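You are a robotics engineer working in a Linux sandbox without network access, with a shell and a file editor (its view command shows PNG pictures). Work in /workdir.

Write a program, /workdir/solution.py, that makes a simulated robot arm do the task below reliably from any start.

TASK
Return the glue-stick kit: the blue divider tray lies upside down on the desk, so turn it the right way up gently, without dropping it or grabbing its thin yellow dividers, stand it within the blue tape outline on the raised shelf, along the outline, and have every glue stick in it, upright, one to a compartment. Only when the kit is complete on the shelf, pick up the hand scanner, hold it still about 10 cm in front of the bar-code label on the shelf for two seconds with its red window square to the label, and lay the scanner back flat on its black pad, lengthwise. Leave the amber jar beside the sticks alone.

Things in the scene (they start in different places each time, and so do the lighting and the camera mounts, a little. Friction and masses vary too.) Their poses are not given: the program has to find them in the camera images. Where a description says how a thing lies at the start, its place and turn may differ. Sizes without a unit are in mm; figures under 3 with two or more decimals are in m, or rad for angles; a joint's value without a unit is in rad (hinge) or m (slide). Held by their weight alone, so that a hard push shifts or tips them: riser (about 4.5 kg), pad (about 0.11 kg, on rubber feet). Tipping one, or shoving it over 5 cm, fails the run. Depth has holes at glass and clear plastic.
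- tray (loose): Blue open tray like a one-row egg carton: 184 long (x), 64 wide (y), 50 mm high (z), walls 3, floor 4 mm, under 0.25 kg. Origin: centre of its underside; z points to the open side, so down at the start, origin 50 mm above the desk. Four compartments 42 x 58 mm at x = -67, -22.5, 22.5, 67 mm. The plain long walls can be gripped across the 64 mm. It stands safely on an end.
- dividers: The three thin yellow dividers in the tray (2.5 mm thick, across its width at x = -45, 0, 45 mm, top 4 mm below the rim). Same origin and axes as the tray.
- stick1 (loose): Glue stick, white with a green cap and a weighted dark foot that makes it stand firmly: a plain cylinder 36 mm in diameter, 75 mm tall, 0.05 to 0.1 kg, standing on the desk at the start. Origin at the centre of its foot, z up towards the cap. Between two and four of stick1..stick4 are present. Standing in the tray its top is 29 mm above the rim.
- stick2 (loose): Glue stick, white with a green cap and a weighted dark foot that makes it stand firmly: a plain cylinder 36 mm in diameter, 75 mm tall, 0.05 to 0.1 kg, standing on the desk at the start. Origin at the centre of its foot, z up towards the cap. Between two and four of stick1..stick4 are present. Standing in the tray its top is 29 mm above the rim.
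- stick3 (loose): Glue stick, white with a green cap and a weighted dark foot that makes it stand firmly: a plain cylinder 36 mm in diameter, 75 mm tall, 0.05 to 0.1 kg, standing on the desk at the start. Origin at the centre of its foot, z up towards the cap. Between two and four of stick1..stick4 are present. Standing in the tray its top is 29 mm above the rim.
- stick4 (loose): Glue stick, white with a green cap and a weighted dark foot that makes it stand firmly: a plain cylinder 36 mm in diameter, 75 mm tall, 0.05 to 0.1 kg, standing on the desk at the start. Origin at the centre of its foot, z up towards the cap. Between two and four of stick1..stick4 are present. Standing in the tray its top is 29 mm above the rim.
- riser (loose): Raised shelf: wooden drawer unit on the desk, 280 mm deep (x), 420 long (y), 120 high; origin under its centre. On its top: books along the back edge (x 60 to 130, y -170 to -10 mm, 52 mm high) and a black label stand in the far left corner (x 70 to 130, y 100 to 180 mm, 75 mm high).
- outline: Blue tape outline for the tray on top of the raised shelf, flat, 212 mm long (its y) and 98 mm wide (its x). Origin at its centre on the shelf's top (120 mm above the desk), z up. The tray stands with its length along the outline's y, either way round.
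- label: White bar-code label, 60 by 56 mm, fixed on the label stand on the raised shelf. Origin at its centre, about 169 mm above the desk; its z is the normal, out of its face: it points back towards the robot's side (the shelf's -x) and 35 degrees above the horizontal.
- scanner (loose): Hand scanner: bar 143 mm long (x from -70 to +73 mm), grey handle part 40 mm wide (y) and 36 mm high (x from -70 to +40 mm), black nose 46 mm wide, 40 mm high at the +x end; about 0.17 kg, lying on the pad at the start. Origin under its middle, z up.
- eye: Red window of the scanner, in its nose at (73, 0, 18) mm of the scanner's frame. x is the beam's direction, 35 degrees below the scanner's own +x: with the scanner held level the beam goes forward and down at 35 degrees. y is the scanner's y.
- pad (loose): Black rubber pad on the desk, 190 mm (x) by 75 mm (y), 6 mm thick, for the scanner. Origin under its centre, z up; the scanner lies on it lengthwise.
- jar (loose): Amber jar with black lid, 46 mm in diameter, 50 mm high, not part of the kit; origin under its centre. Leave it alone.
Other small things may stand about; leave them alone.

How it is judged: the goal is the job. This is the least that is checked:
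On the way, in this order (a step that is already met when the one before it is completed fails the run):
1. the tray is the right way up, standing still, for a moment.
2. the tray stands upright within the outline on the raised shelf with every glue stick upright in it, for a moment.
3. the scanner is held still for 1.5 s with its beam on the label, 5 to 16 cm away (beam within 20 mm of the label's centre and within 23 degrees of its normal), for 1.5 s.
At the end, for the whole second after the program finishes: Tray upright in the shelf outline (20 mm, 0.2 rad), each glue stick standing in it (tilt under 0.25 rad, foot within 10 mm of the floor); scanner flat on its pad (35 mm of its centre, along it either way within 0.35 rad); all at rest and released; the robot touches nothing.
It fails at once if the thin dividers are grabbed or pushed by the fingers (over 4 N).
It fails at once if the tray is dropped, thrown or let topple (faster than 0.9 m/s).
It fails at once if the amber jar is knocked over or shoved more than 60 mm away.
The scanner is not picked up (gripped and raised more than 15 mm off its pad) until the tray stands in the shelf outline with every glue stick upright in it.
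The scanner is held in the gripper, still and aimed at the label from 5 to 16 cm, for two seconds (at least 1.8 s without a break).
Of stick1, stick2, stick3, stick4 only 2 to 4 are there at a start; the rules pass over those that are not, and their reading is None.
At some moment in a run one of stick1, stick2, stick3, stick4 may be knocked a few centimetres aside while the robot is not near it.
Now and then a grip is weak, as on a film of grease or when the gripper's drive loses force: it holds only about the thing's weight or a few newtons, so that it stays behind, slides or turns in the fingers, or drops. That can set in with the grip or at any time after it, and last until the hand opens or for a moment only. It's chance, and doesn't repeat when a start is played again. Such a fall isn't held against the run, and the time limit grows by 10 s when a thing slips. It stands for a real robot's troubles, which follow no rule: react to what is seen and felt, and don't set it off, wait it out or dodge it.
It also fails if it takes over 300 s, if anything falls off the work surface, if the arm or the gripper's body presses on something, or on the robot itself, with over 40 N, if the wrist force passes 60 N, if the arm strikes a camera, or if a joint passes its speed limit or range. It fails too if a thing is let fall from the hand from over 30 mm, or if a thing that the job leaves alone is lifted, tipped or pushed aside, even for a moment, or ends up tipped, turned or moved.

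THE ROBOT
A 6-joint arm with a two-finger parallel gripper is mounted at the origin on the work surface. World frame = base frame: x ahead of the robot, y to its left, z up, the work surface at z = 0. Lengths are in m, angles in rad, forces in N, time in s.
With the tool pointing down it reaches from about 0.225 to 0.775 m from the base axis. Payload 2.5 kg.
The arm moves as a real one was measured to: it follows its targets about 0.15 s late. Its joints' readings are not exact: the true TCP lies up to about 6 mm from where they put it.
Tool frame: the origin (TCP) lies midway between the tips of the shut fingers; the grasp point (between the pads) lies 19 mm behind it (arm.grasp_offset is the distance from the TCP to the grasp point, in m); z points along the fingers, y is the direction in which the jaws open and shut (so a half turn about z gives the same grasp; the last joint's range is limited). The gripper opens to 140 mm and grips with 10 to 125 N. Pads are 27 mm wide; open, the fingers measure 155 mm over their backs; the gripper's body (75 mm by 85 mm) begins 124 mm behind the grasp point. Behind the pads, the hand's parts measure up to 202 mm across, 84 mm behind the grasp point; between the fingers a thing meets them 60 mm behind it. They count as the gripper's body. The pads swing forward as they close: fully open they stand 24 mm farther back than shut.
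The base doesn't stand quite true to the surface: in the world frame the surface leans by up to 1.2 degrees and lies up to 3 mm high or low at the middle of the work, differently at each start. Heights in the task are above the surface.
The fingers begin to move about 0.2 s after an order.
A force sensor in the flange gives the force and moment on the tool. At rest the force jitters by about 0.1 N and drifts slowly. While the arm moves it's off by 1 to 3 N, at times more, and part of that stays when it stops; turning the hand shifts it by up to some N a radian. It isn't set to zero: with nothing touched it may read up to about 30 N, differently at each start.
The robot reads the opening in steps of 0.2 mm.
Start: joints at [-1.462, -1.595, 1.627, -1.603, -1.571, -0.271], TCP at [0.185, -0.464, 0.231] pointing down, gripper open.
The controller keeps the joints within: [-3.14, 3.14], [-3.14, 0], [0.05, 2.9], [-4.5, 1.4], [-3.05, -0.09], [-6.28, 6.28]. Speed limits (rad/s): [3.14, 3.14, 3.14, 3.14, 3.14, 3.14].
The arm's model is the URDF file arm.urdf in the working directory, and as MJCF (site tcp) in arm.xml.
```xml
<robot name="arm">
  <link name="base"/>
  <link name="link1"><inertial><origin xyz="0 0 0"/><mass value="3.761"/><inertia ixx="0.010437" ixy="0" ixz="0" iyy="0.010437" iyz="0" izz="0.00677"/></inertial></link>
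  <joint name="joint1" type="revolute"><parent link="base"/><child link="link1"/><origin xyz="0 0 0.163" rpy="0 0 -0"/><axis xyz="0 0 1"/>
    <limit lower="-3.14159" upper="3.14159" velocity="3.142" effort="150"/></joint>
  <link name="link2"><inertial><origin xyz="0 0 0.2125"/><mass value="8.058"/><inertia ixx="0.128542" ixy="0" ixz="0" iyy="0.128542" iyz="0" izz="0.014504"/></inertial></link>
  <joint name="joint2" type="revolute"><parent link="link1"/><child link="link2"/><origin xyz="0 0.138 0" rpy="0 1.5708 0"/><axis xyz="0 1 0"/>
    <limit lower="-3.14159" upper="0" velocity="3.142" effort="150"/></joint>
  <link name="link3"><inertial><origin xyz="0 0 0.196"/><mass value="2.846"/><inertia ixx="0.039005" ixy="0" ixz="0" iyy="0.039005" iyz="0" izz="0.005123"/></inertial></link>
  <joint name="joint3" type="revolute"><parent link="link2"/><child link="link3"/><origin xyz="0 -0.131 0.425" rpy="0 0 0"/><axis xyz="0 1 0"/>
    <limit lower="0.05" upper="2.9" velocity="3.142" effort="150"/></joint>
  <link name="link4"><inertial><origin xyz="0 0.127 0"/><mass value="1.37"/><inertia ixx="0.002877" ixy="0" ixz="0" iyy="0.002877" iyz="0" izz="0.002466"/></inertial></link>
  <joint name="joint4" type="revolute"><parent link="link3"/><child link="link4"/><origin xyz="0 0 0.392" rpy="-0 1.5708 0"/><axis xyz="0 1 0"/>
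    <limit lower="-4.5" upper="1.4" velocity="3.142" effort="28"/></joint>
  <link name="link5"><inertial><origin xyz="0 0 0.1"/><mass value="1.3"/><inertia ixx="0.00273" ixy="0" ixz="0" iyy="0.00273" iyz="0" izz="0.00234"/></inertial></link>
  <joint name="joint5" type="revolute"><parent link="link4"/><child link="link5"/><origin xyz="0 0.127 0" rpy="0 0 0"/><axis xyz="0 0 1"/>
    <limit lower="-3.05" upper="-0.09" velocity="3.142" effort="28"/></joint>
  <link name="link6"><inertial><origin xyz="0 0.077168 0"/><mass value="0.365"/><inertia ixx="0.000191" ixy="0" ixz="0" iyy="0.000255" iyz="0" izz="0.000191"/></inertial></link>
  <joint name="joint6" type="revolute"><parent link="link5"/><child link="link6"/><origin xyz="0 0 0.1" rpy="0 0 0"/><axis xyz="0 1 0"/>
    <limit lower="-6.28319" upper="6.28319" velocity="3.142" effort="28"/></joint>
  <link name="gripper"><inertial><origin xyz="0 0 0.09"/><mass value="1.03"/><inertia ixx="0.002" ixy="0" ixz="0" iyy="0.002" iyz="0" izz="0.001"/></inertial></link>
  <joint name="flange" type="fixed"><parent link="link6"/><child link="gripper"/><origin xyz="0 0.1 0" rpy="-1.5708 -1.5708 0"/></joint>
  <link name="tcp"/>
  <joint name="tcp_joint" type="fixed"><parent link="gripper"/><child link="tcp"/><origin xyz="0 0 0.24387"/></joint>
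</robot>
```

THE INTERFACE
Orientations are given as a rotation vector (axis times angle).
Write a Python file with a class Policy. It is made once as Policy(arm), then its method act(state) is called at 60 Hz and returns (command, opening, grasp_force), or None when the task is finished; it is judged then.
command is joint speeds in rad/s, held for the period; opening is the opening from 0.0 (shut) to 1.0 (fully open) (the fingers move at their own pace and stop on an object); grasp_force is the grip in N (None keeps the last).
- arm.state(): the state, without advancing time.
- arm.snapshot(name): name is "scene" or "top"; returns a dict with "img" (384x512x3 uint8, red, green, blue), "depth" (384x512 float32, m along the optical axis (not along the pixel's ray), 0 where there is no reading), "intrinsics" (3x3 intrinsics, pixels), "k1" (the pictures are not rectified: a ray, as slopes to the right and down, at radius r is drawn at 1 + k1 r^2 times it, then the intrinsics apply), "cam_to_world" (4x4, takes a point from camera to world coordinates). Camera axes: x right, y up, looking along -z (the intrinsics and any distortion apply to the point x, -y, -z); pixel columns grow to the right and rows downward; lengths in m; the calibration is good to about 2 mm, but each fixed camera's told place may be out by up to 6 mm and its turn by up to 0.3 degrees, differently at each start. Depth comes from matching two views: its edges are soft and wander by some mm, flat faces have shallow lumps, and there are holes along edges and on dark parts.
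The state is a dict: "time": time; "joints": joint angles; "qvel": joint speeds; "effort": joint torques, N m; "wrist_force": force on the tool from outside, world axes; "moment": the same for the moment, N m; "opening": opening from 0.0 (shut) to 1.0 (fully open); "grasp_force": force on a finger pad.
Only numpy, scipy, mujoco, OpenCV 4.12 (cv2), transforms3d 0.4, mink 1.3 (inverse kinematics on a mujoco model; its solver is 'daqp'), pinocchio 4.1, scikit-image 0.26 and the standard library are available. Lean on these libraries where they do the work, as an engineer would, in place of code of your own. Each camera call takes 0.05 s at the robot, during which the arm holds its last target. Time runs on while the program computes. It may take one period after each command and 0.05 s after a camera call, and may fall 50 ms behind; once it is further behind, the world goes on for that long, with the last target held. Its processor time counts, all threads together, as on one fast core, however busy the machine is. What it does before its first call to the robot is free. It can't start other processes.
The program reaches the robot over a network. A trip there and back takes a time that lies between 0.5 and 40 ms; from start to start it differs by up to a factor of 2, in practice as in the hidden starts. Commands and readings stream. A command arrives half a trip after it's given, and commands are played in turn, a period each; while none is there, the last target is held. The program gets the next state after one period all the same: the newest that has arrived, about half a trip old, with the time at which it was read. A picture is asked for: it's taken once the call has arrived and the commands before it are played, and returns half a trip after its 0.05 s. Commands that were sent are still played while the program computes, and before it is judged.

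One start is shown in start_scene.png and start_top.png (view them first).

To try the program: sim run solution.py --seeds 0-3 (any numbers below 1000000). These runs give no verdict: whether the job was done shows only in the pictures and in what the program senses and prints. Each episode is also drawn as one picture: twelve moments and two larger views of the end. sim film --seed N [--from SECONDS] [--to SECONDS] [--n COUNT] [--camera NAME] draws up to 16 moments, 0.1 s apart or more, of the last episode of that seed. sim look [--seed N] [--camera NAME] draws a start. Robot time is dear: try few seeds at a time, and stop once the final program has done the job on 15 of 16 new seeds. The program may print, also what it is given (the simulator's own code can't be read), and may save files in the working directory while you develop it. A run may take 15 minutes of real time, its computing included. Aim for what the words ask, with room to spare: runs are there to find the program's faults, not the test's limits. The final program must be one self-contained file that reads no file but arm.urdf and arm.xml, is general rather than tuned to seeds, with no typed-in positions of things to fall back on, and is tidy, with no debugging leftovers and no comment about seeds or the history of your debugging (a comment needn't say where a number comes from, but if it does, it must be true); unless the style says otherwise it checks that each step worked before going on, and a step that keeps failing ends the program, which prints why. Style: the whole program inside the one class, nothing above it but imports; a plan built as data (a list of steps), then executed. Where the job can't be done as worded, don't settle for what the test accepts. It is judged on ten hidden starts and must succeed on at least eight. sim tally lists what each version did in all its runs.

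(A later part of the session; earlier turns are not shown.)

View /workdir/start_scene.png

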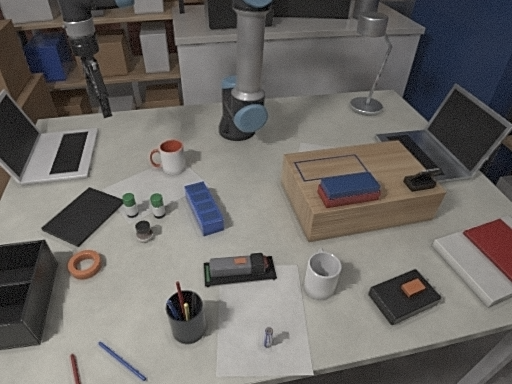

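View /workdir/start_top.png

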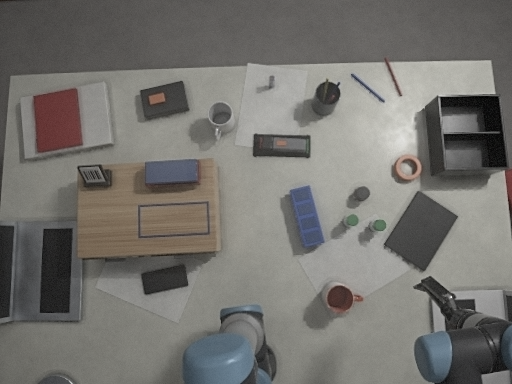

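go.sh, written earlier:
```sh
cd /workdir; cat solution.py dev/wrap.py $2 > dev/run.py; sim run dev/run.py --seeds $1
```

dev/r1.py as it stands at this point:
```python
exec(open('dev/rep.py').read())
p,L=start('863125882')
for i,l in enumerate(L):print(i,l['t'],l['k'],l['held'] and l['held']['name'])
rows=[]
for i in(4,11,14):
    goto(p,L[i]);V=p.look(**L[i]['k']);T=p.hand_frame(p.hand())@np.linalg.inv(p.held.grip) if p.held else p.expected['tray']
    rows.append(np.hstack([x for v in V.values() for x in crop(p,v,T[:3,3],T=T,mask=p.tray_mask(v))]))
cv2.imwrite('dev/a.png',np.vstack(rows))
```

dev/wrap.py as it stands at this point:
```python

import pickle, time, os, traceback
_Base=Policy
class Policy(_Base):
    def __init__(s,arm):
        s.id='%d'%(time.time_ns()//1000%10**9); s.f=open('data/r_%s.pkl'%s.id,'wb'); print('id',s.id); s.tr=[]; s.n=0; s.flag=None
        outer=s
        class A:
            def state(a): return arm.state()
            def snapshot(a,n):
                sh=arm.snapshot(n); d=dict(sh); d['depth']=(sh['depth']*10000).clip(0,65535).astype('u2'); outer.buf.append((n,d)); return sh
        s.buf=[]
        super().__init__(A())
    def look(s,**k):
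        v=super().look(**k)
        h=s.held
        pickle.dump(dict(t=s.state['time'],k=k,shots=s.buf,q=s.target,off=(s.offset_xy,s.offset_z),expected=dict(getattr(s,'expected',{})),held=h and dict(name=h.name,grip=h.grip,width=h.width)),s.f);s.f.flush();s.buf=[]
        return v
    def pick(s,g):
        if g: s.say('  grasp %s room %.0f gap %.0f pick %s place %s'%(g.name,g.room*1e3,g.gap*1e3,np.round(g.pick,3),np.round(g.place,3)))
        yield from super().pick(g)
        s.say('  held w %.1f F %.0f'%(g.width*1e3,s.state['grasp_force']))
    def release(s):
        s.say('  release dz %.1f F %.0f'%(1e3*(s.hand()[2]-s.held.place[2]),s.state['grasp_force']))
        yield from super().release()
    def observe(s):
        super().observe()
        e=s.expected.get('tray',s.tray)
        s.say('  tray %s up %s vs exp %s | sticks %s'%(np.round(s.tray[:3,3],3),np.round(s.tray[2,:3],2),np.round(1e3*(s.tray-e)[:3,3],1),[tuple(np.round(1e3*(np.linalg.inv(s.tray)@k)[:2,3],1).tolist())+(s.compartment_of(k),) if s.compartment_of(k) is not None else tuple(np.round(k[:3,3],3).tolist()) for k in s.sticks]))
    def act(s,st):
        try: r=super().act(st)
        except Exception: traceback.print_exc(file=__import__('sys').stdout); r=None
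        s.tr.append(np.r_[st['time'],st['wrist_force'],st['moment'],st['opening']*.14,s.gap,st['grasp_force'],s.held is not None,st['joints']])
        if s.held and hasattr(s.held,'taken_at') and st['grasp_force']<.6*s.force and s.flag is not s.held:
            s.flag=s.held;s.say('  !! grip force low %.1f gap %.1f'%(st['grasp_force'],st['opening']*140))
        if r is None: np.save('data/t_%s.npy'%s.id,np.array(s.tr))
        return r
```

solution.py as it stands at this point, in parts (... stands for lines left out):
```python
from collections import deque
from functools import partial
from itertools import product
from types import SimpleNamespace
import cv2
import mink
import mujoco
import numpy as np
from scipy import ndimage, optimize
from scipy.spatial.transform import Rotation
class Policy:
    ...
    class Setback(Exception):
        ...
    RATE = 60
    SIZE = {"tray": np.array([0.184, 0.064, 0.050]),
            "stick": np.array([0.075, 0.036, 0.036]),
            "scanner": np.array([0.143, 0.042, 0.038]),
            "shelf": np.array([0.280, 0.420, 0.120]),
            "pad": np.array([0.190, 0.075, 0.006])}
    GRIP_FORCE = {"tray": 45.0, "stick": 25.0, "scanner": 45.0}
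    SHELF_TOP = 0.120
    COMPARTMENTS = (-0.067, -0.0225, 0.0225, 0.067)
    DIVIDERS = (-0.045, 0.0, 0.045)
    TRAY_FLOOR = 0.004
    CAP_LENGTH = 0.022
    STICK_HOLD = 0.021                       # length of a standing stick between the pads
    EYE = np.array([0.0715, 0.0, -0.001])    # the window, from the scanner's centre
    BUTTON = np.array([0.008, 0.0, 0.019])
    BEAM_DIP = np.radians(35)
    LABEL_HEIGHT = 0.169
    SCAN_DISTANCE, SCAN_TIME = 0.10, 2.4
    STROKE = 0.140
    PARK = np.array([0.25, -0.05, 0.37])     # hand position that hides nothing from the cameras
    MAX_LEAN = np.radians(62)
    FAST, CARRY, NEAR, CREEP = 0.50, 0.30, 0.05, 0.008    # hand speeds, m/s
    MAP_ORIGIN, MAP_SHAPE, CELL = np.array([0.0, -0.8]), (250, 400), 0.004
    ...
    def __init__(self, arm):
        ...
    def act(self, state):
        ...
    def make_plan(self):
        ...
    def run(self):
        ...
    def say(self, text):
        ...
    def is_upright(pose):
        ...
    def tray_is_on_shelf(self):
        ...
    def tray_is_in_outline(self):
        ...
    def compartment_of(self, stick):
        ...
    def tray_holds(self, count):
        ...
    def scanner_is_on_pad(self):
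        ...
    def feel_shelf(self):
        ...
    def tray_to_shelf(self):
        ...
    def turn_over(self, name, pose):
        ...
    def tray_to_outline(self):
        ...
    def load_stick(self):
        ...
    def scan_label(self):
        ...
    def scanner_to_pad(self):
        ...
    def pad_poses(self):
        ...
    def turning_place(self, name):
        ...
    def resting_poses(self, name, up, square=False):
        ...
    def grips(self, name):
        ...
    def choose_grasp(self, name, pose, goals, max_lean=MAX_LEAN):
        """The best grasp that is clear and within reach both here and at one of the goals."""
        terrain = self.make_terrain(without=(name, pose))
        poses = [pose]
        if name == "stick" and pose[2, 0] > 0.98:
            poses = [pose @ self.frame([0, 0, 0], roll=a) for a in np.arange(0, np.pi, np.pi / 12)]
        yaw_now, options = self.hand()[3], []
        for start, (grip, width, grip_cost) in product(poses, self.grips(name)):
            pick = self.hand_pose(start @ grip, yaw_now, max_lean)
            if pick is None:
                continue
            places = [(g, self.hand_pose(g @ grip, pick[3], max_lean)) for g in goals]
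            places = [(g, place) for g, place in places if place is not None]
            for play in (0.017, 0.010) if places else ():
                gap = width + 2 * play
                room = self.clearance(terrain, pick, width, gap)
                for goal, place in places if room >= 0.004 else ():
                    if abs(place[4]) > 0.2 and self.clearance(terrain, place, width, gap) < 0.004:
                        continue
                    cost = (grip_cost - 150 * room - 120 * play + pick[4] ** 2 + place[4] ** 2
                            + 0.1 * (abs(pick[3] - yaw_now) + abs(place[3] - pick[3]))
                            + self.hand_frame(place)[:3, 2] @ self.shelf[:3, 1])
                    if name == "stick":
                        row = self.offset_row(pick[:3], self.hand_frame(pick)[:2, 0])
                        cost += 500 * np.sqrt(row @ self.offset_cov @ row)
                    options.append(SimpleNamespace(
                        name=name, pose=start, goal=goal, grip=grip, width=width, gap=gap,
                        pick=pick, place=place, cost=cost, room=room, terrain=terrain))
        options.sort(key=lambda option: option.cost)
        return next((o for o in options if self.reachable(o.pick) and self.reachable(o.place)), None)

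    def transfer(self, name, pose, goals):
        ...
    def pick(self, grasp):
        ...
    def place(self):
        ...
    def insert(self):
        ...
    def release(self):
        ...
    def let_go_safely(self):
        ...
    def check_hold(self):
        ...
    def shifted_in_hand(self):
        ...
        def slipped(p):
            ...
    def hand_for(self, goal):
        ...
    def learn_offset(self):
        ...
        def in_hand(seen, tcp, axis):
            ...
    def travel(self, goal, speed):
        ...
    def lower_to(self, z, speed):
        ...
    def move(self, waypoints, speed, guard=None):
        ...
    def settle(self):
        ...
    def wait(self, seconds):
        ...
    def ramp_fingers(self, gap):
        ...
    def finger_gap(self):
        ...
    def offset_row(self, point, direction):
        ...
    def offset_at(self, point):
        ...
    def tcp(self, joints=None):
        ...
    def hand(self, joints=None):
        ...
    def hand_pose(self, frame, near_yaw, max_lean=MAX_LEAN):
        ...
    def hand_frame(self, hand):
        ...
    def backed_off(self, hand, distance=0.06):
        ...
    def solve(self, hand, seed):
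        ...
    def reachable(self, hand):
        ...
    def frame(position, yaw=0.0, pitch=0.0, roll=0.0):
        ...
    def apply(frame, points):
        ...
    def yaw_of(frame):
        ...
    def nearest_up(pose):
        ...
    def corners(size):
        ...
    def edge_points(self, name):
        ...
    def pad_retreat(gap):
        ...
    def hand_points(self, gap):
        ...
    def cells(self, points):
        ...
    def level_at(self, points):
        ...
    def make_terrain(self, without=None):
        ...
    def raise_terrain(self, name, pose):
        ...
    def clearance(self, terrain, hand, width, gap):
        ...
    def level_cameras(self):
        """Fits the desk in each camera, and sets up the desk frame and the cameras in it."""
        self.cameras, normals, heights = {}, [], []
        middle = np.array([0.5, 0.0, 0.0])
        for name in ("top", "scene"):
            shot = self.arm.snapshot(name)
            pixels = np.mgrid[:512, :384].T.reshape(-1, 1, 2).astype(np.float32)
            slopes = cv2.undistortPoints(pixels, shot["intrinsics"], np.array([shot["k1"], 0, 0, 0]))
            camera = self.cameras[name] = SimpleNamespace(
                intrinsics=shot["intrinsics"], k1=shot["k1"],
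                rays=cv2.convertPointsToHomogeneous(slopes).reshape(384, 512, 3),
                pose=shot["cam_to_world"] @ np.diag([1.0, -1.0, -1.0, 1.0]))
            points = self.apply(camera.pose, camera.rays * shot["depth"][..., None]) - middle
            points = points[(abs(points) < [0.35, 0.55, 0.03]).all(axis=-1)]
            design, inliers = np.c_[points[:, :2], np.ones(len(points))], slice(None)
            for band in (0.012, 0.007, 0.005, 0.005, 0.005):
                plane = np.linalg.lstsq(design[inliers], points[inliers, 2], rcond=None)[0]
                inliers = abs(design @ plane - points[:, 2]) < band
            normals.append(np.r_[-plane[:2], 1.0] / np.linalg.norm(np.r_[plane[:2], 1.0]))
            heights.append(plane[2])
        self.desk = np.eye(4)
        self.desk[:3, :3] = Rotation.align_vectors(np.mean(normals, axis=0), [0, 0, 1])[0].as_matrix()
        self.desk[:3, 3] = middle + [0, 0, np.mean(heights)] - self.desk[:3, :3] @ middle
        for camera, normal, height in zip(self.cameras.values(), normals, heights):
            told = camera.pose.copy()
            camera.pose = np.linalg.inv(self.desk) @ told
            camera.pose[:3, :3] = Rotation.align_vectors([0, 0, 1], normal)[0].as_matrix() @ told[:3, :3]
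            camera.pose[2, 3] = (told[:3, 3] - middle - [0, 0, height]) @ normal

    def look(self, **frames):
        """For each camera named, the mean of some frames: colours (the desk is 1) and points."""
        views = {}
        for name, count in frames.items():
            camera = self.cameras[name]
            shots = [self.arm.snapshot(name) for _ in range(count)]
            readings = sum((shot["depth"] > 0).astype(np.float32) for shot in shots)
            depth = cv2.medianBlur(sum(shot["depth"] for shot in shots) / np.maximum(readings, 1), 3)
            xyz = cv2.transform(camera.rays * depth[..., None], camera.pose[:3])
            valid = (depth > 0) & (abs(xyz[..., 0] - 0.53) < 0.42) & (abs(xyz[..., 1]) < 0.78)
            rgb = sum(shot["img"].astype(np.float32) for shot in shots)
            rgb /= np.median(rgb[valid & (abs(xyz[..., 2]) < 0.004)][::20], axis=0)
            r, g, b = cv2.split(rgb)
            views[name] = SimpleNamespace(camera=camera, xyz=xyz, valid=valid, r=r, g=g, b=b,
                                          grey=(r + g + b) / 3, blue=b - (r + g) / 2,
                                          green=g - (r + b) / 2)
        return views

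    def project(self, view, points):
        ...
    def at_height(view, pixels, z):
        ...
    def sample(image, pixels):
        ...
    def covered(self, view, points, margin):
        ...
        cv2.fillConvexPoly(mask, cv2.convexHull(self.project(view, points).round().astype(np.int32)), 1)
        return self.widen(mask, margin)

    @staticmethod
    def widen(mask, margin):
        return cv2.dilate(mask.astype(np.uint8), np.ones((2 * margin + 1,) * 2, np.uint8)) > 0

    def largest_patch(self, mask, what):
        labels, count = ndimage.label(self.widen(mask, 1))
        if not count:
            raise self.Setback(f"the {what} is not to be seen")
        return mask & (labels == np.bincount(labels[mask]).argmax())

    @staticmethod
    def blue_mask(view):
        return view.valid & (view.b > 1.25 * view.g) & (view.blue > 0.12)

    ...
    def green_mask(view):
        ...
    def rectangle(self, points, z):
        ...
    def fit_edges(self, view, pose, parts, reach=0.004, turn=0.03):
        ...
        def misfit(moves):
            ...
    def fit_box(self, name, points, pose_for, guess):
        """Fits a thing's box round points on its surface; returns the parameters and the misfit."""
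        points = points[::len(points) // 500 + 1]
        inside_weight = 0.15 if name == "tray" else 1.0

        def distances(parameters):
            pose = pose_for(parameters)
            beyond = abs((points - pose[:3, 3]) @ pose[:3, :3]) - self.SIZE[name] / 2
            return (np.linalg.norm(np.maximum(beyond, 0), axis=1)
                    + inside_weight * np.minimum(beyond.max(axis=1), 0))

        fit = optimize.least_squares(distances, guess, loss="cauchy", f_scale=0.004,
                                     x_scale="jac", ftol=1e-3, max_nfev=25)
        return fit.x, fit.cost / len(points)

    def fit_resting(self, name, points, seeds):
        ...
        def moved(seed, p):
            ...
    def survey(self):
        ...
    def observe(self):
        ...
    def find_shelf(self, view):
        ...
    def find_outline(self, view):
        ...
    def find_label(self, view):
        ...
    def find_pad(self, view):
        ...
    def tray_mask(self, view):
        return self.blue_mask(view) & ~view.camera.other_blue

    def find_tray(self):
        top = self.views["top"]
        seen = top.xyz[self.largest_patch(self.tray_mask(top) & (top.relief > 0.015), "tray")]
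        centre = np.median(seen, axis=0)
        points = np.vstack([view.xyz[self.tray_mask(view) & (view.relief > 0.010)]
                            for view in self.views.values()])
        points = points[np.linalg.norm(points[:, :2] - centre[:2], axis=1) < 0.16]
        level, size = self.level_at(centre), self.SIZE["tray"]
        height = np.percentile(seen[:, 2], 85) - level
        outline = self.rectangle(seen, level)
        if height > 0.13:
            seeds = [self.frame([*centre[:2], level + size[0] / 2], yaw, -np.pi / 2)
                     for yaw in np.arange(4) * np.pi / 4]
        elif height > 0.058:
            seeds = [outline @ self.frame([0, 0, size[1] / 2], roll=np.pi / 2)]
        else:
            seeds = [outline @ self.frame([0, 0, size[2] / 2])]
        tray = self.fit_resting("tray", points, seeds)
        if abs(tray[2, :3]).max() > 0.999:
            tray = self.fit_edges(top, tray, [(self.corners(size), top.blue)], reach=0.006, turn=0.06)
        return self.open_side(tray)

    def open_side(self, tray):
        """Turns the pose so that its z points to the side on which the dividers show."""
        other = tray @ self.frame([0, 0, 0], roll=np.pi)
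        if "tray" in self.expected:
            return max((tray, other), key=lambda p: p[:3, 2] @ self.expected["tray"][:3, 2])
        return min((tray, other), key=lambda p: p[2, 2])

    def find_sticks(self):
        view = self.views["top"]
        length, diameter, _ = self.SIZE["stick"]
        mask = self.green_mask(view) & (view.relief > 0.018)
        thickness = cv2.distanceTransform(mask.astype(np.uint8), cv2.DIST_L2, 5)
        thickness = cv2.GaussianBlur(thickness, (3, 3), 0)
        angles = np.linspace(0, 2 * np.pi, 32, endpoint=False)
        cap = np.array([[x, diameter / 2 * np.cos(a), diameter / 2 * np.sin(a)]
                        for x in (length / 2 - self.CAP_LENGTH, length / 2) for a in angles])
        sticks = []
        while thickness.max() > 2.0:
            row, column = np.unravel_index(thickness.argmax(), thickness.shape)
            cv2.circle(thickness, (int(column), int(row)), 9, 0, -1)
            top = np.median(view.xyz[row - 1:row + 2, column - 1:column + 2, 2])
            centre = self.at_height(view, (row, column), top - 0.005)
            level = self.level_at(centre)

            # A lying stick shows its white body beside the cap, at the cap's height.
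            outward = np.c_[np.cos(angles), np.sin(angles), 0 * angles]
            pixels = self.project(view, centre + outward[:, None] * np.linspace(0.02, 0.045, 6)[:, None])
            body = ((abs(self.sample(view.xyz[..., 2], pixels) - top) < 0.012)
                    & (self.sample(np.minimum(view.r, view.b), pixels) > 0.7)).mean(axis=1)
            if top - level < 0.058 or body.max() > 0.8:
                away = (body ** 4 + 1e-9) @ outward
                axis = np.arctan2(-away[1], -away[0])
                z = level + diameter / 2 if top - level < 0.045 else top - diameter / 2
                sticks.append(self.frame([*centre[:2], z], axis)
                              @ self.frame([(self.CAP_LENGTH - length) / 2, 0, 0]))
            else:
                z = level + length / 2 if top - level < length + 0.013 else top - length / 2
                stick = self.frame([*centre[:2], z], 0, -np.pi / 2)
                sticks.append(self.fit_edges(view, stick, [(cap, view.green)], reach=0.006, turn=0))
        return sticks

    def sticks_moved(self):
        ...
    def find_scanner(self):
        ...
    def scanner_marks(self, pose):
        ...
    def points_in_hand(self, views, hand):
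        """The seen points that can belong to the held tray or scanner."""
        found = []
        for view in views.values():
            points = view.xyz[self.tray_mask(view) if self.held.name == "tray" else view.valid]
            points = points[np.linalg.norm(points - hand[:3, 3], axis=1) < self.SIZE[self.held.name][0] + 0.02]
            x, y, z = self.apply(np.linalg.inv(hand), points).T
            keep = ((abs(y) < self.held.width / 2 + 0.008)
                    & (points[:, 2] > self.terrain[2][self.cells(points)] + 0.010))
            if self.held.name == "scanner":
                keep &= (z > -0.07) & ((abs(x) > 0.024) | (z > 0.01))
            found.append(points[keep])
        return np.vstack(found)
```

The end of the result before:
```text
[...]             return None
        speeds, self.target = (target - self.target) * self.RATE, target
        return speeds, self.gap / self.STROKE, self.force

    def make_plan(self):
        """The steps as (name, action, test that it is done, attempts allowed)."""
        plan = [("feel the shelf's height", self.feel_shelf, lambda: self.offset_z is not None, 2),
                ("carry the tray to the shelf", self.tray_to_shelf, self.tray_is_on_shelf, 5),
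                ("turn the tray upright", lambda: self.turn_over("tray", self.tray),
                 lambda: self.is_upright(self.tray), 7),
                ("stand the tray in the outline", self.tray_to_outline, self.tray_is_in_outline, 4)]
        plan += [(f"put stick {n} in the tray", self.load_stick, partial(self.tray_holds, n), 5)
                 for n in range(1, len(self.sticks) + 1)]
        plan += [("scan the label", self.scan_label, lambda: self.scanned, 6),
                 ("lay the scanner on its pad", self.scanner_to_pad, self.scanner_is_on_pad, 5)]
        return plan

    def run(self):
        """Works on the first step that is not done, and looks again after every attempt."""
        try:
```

```bash
cd /workdir; python3 - <<'E'
s=open('solution.py').read()
def rep(a,b):
    global s
    assert a in s,a
    s=s.replace(a,b)
rep("(view.b > 1.25 * view.g) & (view.blue > 0.12)","(view.b > 1.15 * view.g) & (view.blue > 0.05)")
rep("""            rgb = sum(shot""","""            smooth = cv2.morphologyEx(depth, cv2.MORPH_GRADIENT, np.ones((5, 5))) < 0.04
            rgb = sum(shot""")
rep("""SimpleNamespace(camera=camera, xyz=xyz, valid=valid, r=r, g=g, b=b,
                                          grey=(r + g + b) / 3, blue=b - (r + g) / 2,
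                                          green=g - (r + b) / 2)""","""SimpleNamespace(
                camera=camera, xyz=xyz, valid=valid, smooth=smooth, r=r, g=g, b=b,
                grey=(r + g + b) / 3, blue=b - (r + g) / 2, green=g - (r + b) / 2,
                yellow=1.5 * g - r - 0.5 * b)""")
rep("""        return self.blue_mask(view) & ~view.camera.other_blue
""","""        blue = (self.blue_mask(view) & ~view.camera.other_blue).astype(np.uint8)
        return view.valid & (cv2.morphologyEx(blue, cv2.MORPH_CLOSE, np.ones((11, 11))) > 0)
""")
rep("""self.largest_patch(self.tray_mask(top) & (top.relief > 0.015), "tray")]""","""self.largest_patch(self.tray_mask(top) & (top.relief > 0.012), "tray", 5)]""")
rep("""def largest_patch(self, mask, what):
        labels, count = ndimage.label(self.widen(mask, 1))""","""def largest_patch(self, mask, what, bridge=1):
        labels, count = ndimage.label(self.widen(mask, bridge))""")
rep("view.xyz[self.tray_mask(view) & (view.relief > 0.010)]","view.xyz[self.tray_mask(view) & view.smooth & (view.relief > 0.010)]")
rep("""            points = view.xyz[self.tray_mask(view) if self.held.name == "tray" else view.valid]
""","""            mask = self.tray_mask(view) if self.held.name == "tray" else view.valid
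            points = view.xyz[mask & view.smooth]
""")
rep("""            if self.held.name == "scanner":
                keep &= (z > -0.07) & ((abs(x) > 0.024) | (z > 0.01))
            found.append(points[keep])""","""            fingers = (abs(x) < 0.028) & (z < 0.01)
            found.append(points[keep & ~fingers & ((z > -0.08) | (abs(x) > 0.05))])""")
rep("inside_weight = 0.15 if","inside_weight = 0.4 if")
a=s.index("        if abs(tray[2, :3]).max() > 0.999:");b=s.index("    def find_sticks")
s=s[:a]+'''        if abs(tray[2, :3]).max() > 0.999:
            tray = self.fit_edges(top, tray, [(self.corners(size), top.blue)], reach=0.006, turn=0.06)
        tray = self.open_side(tray)
        if tray[2, 2] > 0.999:
            walls = [(self.corners([0.0025, 0.058, 0.042]) + [x, 0, 0], top.grey) for x in self.DIVIDERS]
            t0=tray
            tray = self.fit_edges(top, tray, [(self.corners(size), top.blue), *walls], turn=0.015)
            self.say(f"  dividers {1000*(np.linalg.inv(t0)@tray)[:2,3]}")
        return tray

    def open_side(self, tray):
        """Turns the pose so that its z points to the side on which the dividers show."""
        edges = np.array(list(product(self.DIVIDERS, (-0.015, 0.0, 0.015), [0.018])))

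        def evidence(pose):
            total = 0.0
            for view in self.views.values():
                sight = view.camera.pose[:3, 3] - pose[:3, 3]
                if pose[:3, 2] @ sight > 0.1 * np.linalg.norm(sight):
                    yellow = -cv2.erode(view.blue, np.ones((5, 5)))
                    total += np.median(self.sample(yellow, self.project(view, self.apply(pose, edges)))) + 0.05
            return total

        self.say(f"  open {evidence(tray):.2f} {evidence(tray @ self.frame([0, 0, 0], roll=np.pi)):.2f}")
        return max((tray, tray @ self.frame([0, 0, 0], roll=np.pi)), key=evidence)

'''+s[b:]
rep("""green=g - (r + b) / 2,
                yellow=1.5 * g - r - 0.5 * b)""","green=g - (r + b) / 2)")
open('solution.py','w').write(s)
E
sed -i "s/s.f=open('data\/r_%s.pkl'%s.id,'wb'); //; s/,s.f);s.f.flush();s.buf=\[\]/,open('data\/r_%s_%03d.pkl'%(s.id,s.n),'wb'));s.n+=1;s.buf=[]/" dev/wrap.py
cat > dev/r3.py <<'E'
exec(open('dev/rep.py').read())
p,L=start(sys.argv[1]);ims=[]
for i,l in enumerate(L[2:],2):
    goto(p,l)
    try:
      if l['k']=={'top':3,'scene':2}:
        p.observe();print(i,'tray',p.tray[:3,3],p.tray[2,:3],1e3*(p.tray-p.expected.get('tray',p.tray))[:3,3],len(p.sticks));ims.append(np.vstack([crop(p,v,p.tray[:3,3],T=p.tray,out=330)[0] for v in p.views.values()]))
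      elif p.held: print(i,p.shifted_in_hand())
      else: print(i,'moved',p.sticks_moved())
    except p.Setback as e: print(e)
ims+=[ims[0]*0]*(-len(ims)%6)
cv2.imwrite('dev/a.png',np.vstack([np.hstack(ims[i:i+6]) for i in range(0,len(ims),6)]))
E
python3 dev/r3.py 863125882
```

View /workdir/dev/a.png

```text
[  0.0 s]   rest tray 0.97 0.77 [-0.1 -0.1  1.3 -0.   0.9  1.8]
[  0.0 s]   open -0.52 0.00
[  0.0 s]   rest scanner 3.08 2.64 [ 0.3  0.   1.3 -0.3 -5.1  1.4]
[  0.0 s]   scanner 0.98 [ 0.43 -0.    0.08  0.02  0.12 -0.25 -0.19 -0.27]
[ 10.1 s]   rest tray 0.87 0.63 [-0.   0.1  1.3 -0.  -0.4 -1.3]
[ 10.1 s]   open -0.51 0.00
2 tray [ 0.4748 -0.1364  0.025 ] [ 0.  0. -1.] [0. 0. 0.] 4
3 moved False
[ 18.2 s]   in hand 785 [-2.1 -0.8  0.2  1. ] [-0.3  2.2  0.8]
4 False
[ 19.6 s]   in hand 738 [ 3.  15.  11.5  0.4] [ -0.2   1.4 -15.9]
[ 19.6 s] the tray has shifted in the hand
5 True
[ 21.2 s]   in hand 778 [-3.   5.5  3.5  0.5] [-0.6  4.3 -5.6]
6 False
[ 22.9 s]   in hand 778 [ 0.4 14.1 11.3  0.8] [ -0.5   3.7 -15.3]
[ 22.9 s] the tray has shifted in the hand
7 True
[ 27.4 s]   rest tray 0.75 0.67 [-0.1  0.   0.7 -0.  -2.  -0. ]
[ 27.4 s]   open -0.43 0.00
8 tray [0.5067 0.2968 0.145 ] [ 0.  0. -1.] [  1.9557  -2.2391 -22.72  ] 4
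9 moved False
[ 36.0 s]   in hand 654 [-4.2 -4.2 -1.9 -0.1] [-1.   7.1  0.3]
10 False
[ 42.3 s]   rest tray 0.84 0.79 [-0.3  0.4 -0.4  0.3  0.8  0.5]
[ 42.3 s]   open 0.59 0.00
11 tray [0.5024 0.2918 0.212 ] [1. 0. 0.] [-2.3856 -4.0083 -0.3222] 4
12 moved False
[ 51.0 s]   in hand 889 [ 3.5 -2.9  0.   0.3] [ 0.1 -0.4  4.5]
13 False
[ 57.1 s]   rest tray 3.50 2.37 [ 0.1  0.1 13.4  0.1  0.8 -0.5]
[ 57.1 s]   open 0.55 0.00
[ 57.1 s]   dividers [0.1089 1.5633]
14 tray [0.5051 0.2951 0.145 ] [0. 0. 1.] [ 0.3286 -0.7489 -1.361 ] 4
15 moved False
```

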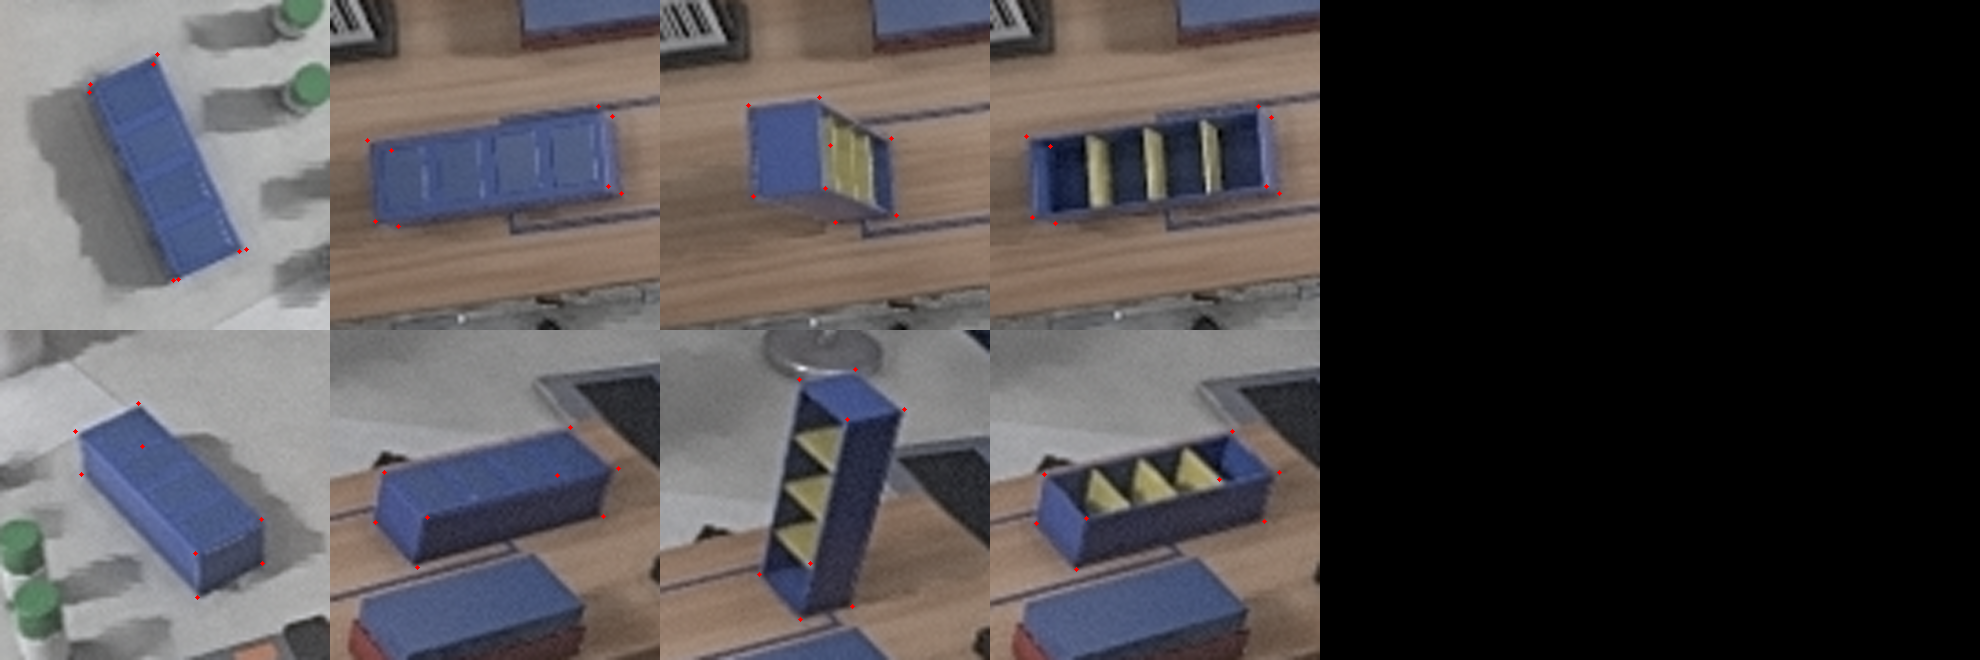

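```bash
cd /workdir; python3 - <<'E'
s=open('solution.py').read()
a=s.index("            t0=tray");b=s.index("        return tray\n\n    def open_side")
s=s[:a]+'''            shift = self.fit_edges(top, tray, [(self.corners(size), top.blue), *walls], turn=0) - tray
            tray = tray @ self.frame([shift[:3, 3] @ tray[:3, 0], 0, 0])
            self.say(f"  dividers {1000*shift[:3, 3] @ tray[:3, 0]:.1f}")
'''+s[b:]
open('solution.py','w').write(s)
E
time sh dev/go.sh 0-1
```

```text
seed 0: stopped at 74.76 s: the force at the wrist passed 60 N (74.76 s, 1.19 s of it while the program computed)
  peaks (forces smoothed over 0.04 s; joint_speed as a share of its limit): {'wrist_N': 64.26, 'joint_speed': 0.63}
  printed:
    id 72547270
    [  0.0 s]   rest tray 0.74 0.60 [-0.   0.1  1.  -0.1  0.6 -0.3]
    [  0.0 s]   open -0.52 0.00
    [  0.0 s]   tray [ 0.475 -0.136  0.025] up [ 0.  0. -1.] vs exp [0. 0. 0.] | sticks [(0.536, -0.443, 0.038), (0.613, -0.253, 0.038), (0.475, -0.317, 0.038), (0.544, -0.261, 0.038)]
    [  0.0 s]   rest scanner 2.84 2.56 [ 0.1 -0.   1.  -0.4 -3.1  1.2]
    [  0.0 s]   scanner 0.98 [ 0.44  0.    0.08  0.03  0.1  -0.25 -0.2  -0.28]
    [  0.0 s] feel the shelf's height
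    [ 10.0 s]   rest tray 0.79 0.55 [-0.  -0.   1.3  0.   0.1 -1.1]
    [ 10.0 s]   open -0.52 0.00
    [ 10.0 s]   tray [ 0.475 -0.136  0.025] up [ 0.  0. -1.] vs exp [0. 0. 0.] | sticks [(0.536, -0.443, 0.038), (0.613, -0.253, 0.038), (0.475, -0.317, 0.038), (0.544, -0.261, 0.038)]
    [ 10.0 s] carry the tray to the shelf
    [ 10.0 s]   grasp tray room 24 gap 98 pick [ 0.475 -0.136  0.004 -2.717  0.   ] place [ 0.505  0.296  0.124 -1.426  0.   ]
    [ 15.2 s]   held w 63.1 F 45
    [ 18.2 s]   in hand 772 [-0.3 -1.7 -0.3  1.7] [-0.   0.2  1.7]
    [ 20.5 s]   release dz 0.9 F 46
    [ 23.7 s]   rest tray 0.83 0.71 [-0.3 -0.2  0.5 -0.1 -4.6  1. ]
    [ 23.7 s]   open -0.43 0.00
    [ 23.7 s]   learn 1.9 +- 6.4
    [ 23.7 s]   learn 2.5 +- 5.6
    [ 23.7 s]   tray [0.507 0.297 0.145] up [ 0.  0. -1.] vs exp [ 1.8  1.2 -0.9] | sticks [(0.536, -0.443, 0.038), (0.544, -0.261, 0.038), (0.475, -0.317, 0.038), (0.613, -0.253, 0.038)]
    [ 23.7 s] turn the tray upright
    [ 23.7 s]   grasp tray room 24 gap 98 pick [ 0.512  0.26   0.135 -1.414  0.785] place [ 0.506  0.286  0.249 -1.426 -0.785]
    [ 29.0 s]   held w 63.3 F 45
    [ 32.5 s]   in hand 995 [-3.2  0.1 -0.4  2. ] [-0.4  2.5 -2.2]
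    [ 34.7 s]   release dz 2.0 F 46
    [ 38.5 s]   rest tray 1.08 0.99 [-0.3  0.5 -0.9  0.1  0.7  0.9]
    [ 38.5 s]   open 0.59 0.00
    [ 38.5 s]   tray [0.502 0.289 0.212] up [1. 0. 0.] vs exp [-2.9 -6.4 -2. ] | sticks [(0.536, -0.443, 0.038), (0.475, -0.317, 0.038), (0.613, -0.253, 0.038), (0.544, -0.261, 0.038)]
    [ 38.5 s] turn the tray upright
    [ 38.5 s]   grasp tray room 24 gap 98 pick [ 0.501  0.299  0.249 -1.437  0.785] place [ 0.499  0.332  0.135 -1.426 -0.785]
    [ 43.7 s]   held w 63.1 F 45
    [ 47.2 s]   in hand 1611 [3.2 0.6 0.3 1.4] [ 0.4 -2.6  2.1]
    [ 49.2 s]   release dz 3.6 F 45
    [ 53.1 s]   rest tray 3.56 2.44 [-0.2 -0.  13.7  0.2 -0.8  0.3]
    [ 53.1 s]   open 0.56 0.00
    [ 53.1 s]   dividers -0.0
    [ 53.1 s]   tray [0.506 0.292 0.145] up [0. 0. 1.] vs exp [ 0.8 -3.3 -3.6] | sticks [(0.468, -0.433, 0.038), (0.614, -0.253, 0.038), (0.544, -0.261, 0.038), (0.475, -0.317, 0.038)]
    [ 53.1 s] stand the tray in the outline
    [ 53.1 s]   grasp tray room 24 gap 98 pick [ 0.506  0.292  0.124 -1.399  0.   ] place [0.518 0.193 0.124 1.71  0.   ]
    [ 58.0 s]   held w 63.1 F 45
    [ 61.7 s]   in hand 742 [ 0.5 -4.3  0.9 -1.6] [-0.   0.2  4.3]
    [ 63.9 s]   release dz 2.2 F 46
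    [ 67.0 s]   rest tray 3.17 2.78 [-0.   0.8  3.8  0.  -0.7 -8.1]
    [ 67.0 s]   open 0.47 0.00
    [ 67.0 s]   dividers -1.0
    [ 67.0 s]   learn -1.4 +- 1.1
    [ 67.0 s]   learn 5.1 +- 5.7
    [ 67.0 s]   tray [0.52  0.192 0.145] up [0. 0. 1.] vs exp [ 1.5 -0.5 -2.2] | sticks [(0.468, -0.433, 0.038), (0.544, -0.26, 0.038), (0.613, -0.253, 0.038), (0.475, -0.317, 0.038)]
    [ 67.0 s] stand the tray in the outline
    [ 67.0 s]   grasp tray room 24 gap 98 pick [ 0.52   0.192  0.124  1.689 -0.   ] place [ 0.518  0.193  0.124 -1.432 -0.   ]
    [ 71.8 s]   held w 63.7 F 15
    [ 71.8 s]   !! grip force low 14.7 gap 63.7
seed 1: ran (109.31 s, 0.88 s of it while the program computed)
  peaks (forces smoothed over 0.04 s; joint_speed as a share of its limit): {'wrist_N': 9.89, 'joint_speed': 0.62}
  printed:
    id 72150851
    [  0.0 s]   rest tray 0.91 0.83 [-0.2 -1.5  0.3  0.4 -0.7  3.7]
    [  0.0 s]   open -0.51 0.00
    [  0.0 s]   tray [ 0.413 -0.089  0.025] up [ 0.  0. -1.] vs exp [0. 0. 0.] | sticks [(0.423, -0.341, 0.038), (0.478, -0.241, 0.038), (0.612, -0.328, 0.038)]
    [  0.0 s]   rest scanner 3.20 2.57 [ 0.1 -0.8  1.   0.  -2.9  3.2]
    [  0.0 s]   scanner 0.99 [ 0.52  0.13  0.22  0.22  0.07 -0.18 -0.18 -0.27]
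    [  0.0 s] feel the shelf's height
    [  8.9 s]   rest tray 0.86 0.76 [-0.1 -0.5  0.9  0.2 -0.3  1.5]
    [  8.9 s]   open -0.45 0.00
    [  8.9 s]   tray [ 0.413 -0.089  0.025] up [ 0.  0. -1.] vs exp [0. 0. 0.] | sticks [(0.423, -0.341, 0.038), (0.478, -0.241, 0.038), (0.612, -0.329, 0.038)]
    [  8.9 s] carry the tray to the shelf
    [  8.9 s]   grasp tray room 24 gap 98 pick [ 0.413 -0.089  0.004 -0.079  0.   ] place [ 0.485  0.323  0.124 -1.432  0.   ]
    [ 13.9 s]   held w 63.1 F 44
    [ 16.9 s]   in hand 682 [-1.4 -0.4  0.   4.3] [-0.2  1.4  0.4]
    [ 19.3 s]   release dz 0.6 F 46
    [ 22.5 s]   rest tray 0.60 0.58 [ 0.  -0.  -0.3 -0.1 -1.1  0.2]
    [ 22.5 s]   open -0.38 0.00
    [ 22.5 s]   learn -2.2 +- 6.4
    [ 22.5 s]   learn 6.4 +- 5.9
    [ 22.5 s]   tray [0.482 0.327 0.145] up [ 0.  0. -1.] vs exp [-2.8  4.2 -0.6] | sticks [(0.423, -0.341, 0.038), (0.478, -0.241, 0.038), (0.612, -0.329, 0.038)]
    [ 22.5 s] turn the tray upright
    [ 22.5 s]   grasp tray room 24 gap 98 pick [ 0.488  0.291  0.135 -1.433  0.785] place [ 0.487  0.313  0.249 -1.432 -0.785]
    [ 27.7 s]   held w 63.3 F 45
    [ 31.2 s]   in hand 1039 [-0.3  0.5  0.5 -0.4] [ 0.1 -0.4 -0.7]
    [ 33.6 s]   release dz 0.0 F 46
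    [ 37.5 s]   rest tray 0.69 0.61 [-0.   0.2 -1.2 -0.2  0.6  0.5]
    [ 37.5 s]   open 0.52 0.00
    [ 37.5 s]   tray [0.483 0.317 0.212] up [1. 0. 0.] vs exp [-2.8 -5.5 -0. ] | sticks [(0.423, -0.341, 0.038), (0.478, -0.241, 0.038), (0.612, -0.329, 0.038)]
    [ 37.5 s] turn the tray upright
    [ 37.5 s]   grasp tray room 24 gap 98 pick [ 0.481  0.327  0.249 -1.451  0.785] place [ 0.48   0.36   0.135 -1.432 -0.785]
    [ 42.8 s]   held w 63.1 F 45
    [ 46.2 s]   in hand 1673 [ 3.5  2.  -0.4 -1.4] [ 0.5 -3.9  0.9]
    [ 48.9 s]   release dz 3.1 F 45
    [ 52.7 s]   rest tray 3.58 3.17 [ 0.   0.1 -0.2  0.2 -3.3 -9.1]
    [ 52.7 s]   open 0.35 0.00
    [ 52.7 s]   dividers -0.8
    [ 52.7 s]   tray [0.486 0.32  0.145] up [0. 0. 1.] vs exp [ 0.5 -2.7 -3.1] | sticks [(0.423, -0.341, 0.038), (0.439, -0.183, 0.038), (0.612, -0.328, 0.038)]
    [ 52.7 s] stand the tray in the outline
    [ 52.7 s]   grasp tray room 24 gap 98 pick [ 0.486  0.32   0.124 -1.416  0.   ] place [0.501 0.219 0.124 1.686 0.   ]
    [ 57.6 s]   held w 62.9 F 46
    [ 61.3 s]   in hand 885 [-3.   3.4 -1.9 -0.7] [ 0.3 -2.3 -3.4]
    [ 63.5 s]   release dz 2.5 F 46
    [ 66.6 s]   rest tray 3.38 2.28 [ 0.3 -0.2 13.8 -0.   1.3  0.5]
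    [ 66.6 s]   open 0.32 0.00
    [ 66.6 s]   dividers -1.9
    [ 66.6 s]   learn -0.3 +- 1.2
    [ 66.6 s]   learn -2.3 +- 5.0
    [ 66.6 s]   tray [0.501 0.22  0.145] up [0. 0. 1.] vs exp [ 0.2  1.3 -2.5] | sticks [(0.423, -0.341, 0.038), (0.439, -0.183, 0.038), (0.612, -0.328, 0.038)]
    [ 66.6 s] stand the tray in the outline
    [ 66.6 s]   grasp tray room 24 gap 98 pick [ 0.501  0.22   0.124  1.676 -0.   ] place [ 0.501  0.219  0.124 -1.456 -0.   ]
    [ 71.4 s]   held w 62.9 F 46
    [ 75.1 s]   in hand 883 [2.3 4.5 3.  2.1] [ 0.1 -1.2 -4.5]
    [ 77.2 s]   release dz 2.4 F 46
    [ 80.3 s]   rest tray 3.38 2.30 [ 0.2 -0.3 13.2  0.1 -0.1  0.8]
    [ 80.3 s]   open 0.31 0.00
    [ 80.3 s]   dividers -1.9
    [ 80.3 s]   learn 0.6 +- 0.8
    [ 80.3 s]   learn 1.2 +- 1.2
    [ 80.3 s]   tray [0.502 0.22  0.145] up [0. 0. 1.] vs exp [ 0.4  1.3 -2.4] | sticks [(0.423, -0.341, 0.038), (0.439, -0.183, 0.038), (0.612, -0.328, 0.038)]
    [ 80.3 s] stand the tray in the outline
    [ 80.3 s]   grasp tray room 24 gap 98 pick [ 0.502  0.22   0.124 -1.464  0.   ] place [0.501 0.219 0.124 1.686 0.   ]
    [ 85.0 s]   held w 62.9 F 46
    [ 88.7 s]   in hand 905 [-4.3  4.  -1.7 -2. ] [ 0.4 -3.7 -4. ]
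    [ 90.9 s]   release dz 2.4 F 46
    [ 94.0 s]   rest tray 3.39 2.19 [-0.2 -0.1 13.8 -0.   0.   0.6]
    [ 94.0 s]   open 0.34 0.00
    [ 94.0 s]   dividers -2.3
    [ 94.0 s]   learn -0.2 +- 0.8
    [ 94.0 s]   learn -0.3 +- 0.9
    [ 94.0 s]   tray [0.501 0.219 0.145] up [0. 0. 1.] vs exp [ 0.2  0.3 -2.4] | sticks [(0.423, -0.341, 0.038), (0.439, -0.183, 0.038), (0.612, -0.329, 0.038)]
    [ 94.0 s] stand the tray in the outline
    [ 94.0 s]   grasp tray room 24 gap 98 pick [ 0.501  0.219  0.124  1.681 -0.   ] place [ 0.501  0.219  0.124 -1.456 -0.   ]
    [ 98.8 s]   held w 62.9 F 46
    [102.5 s]   in hand 878 [5.3 2.7 2.8 2.1] [ 0.5 -4.3 -2.8]
    [104.7 s]   release dz 2.4 F 46
    [107.8 s]   rest tray 3.39 2.36 [ 0.  -0.2 13.4  0.1 -0.1  0.8]
    [107.8 s]   open 0.34 0.00
    [107.8 s]   dividers -2.3
    [107.8 s]   learn 0.2 +- 0.8
    [107.8 s]   learn 0.1 +- 0.8
    [107.8 s]   tray [0.501 0.219 0.145] up [0. 0. 1.] vs exp [ 0.2  0.2 -2.4] | sticks [(0.423, -0.341, 0.038), (0.439, -0.183, 0.038), (0.612, -0.329, 0.038)]
    [107.8 s] stopping: could not stand the tray in the outline in 4 attempts
seed 0 drawn, picture: /workdir/pics/film_16_0.png
seed 1 drawn, picture: /workdir/pics/film_16_1.png
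2 run

real	3m28.809s
user	0m0.043s
sys	0m0.009s
```

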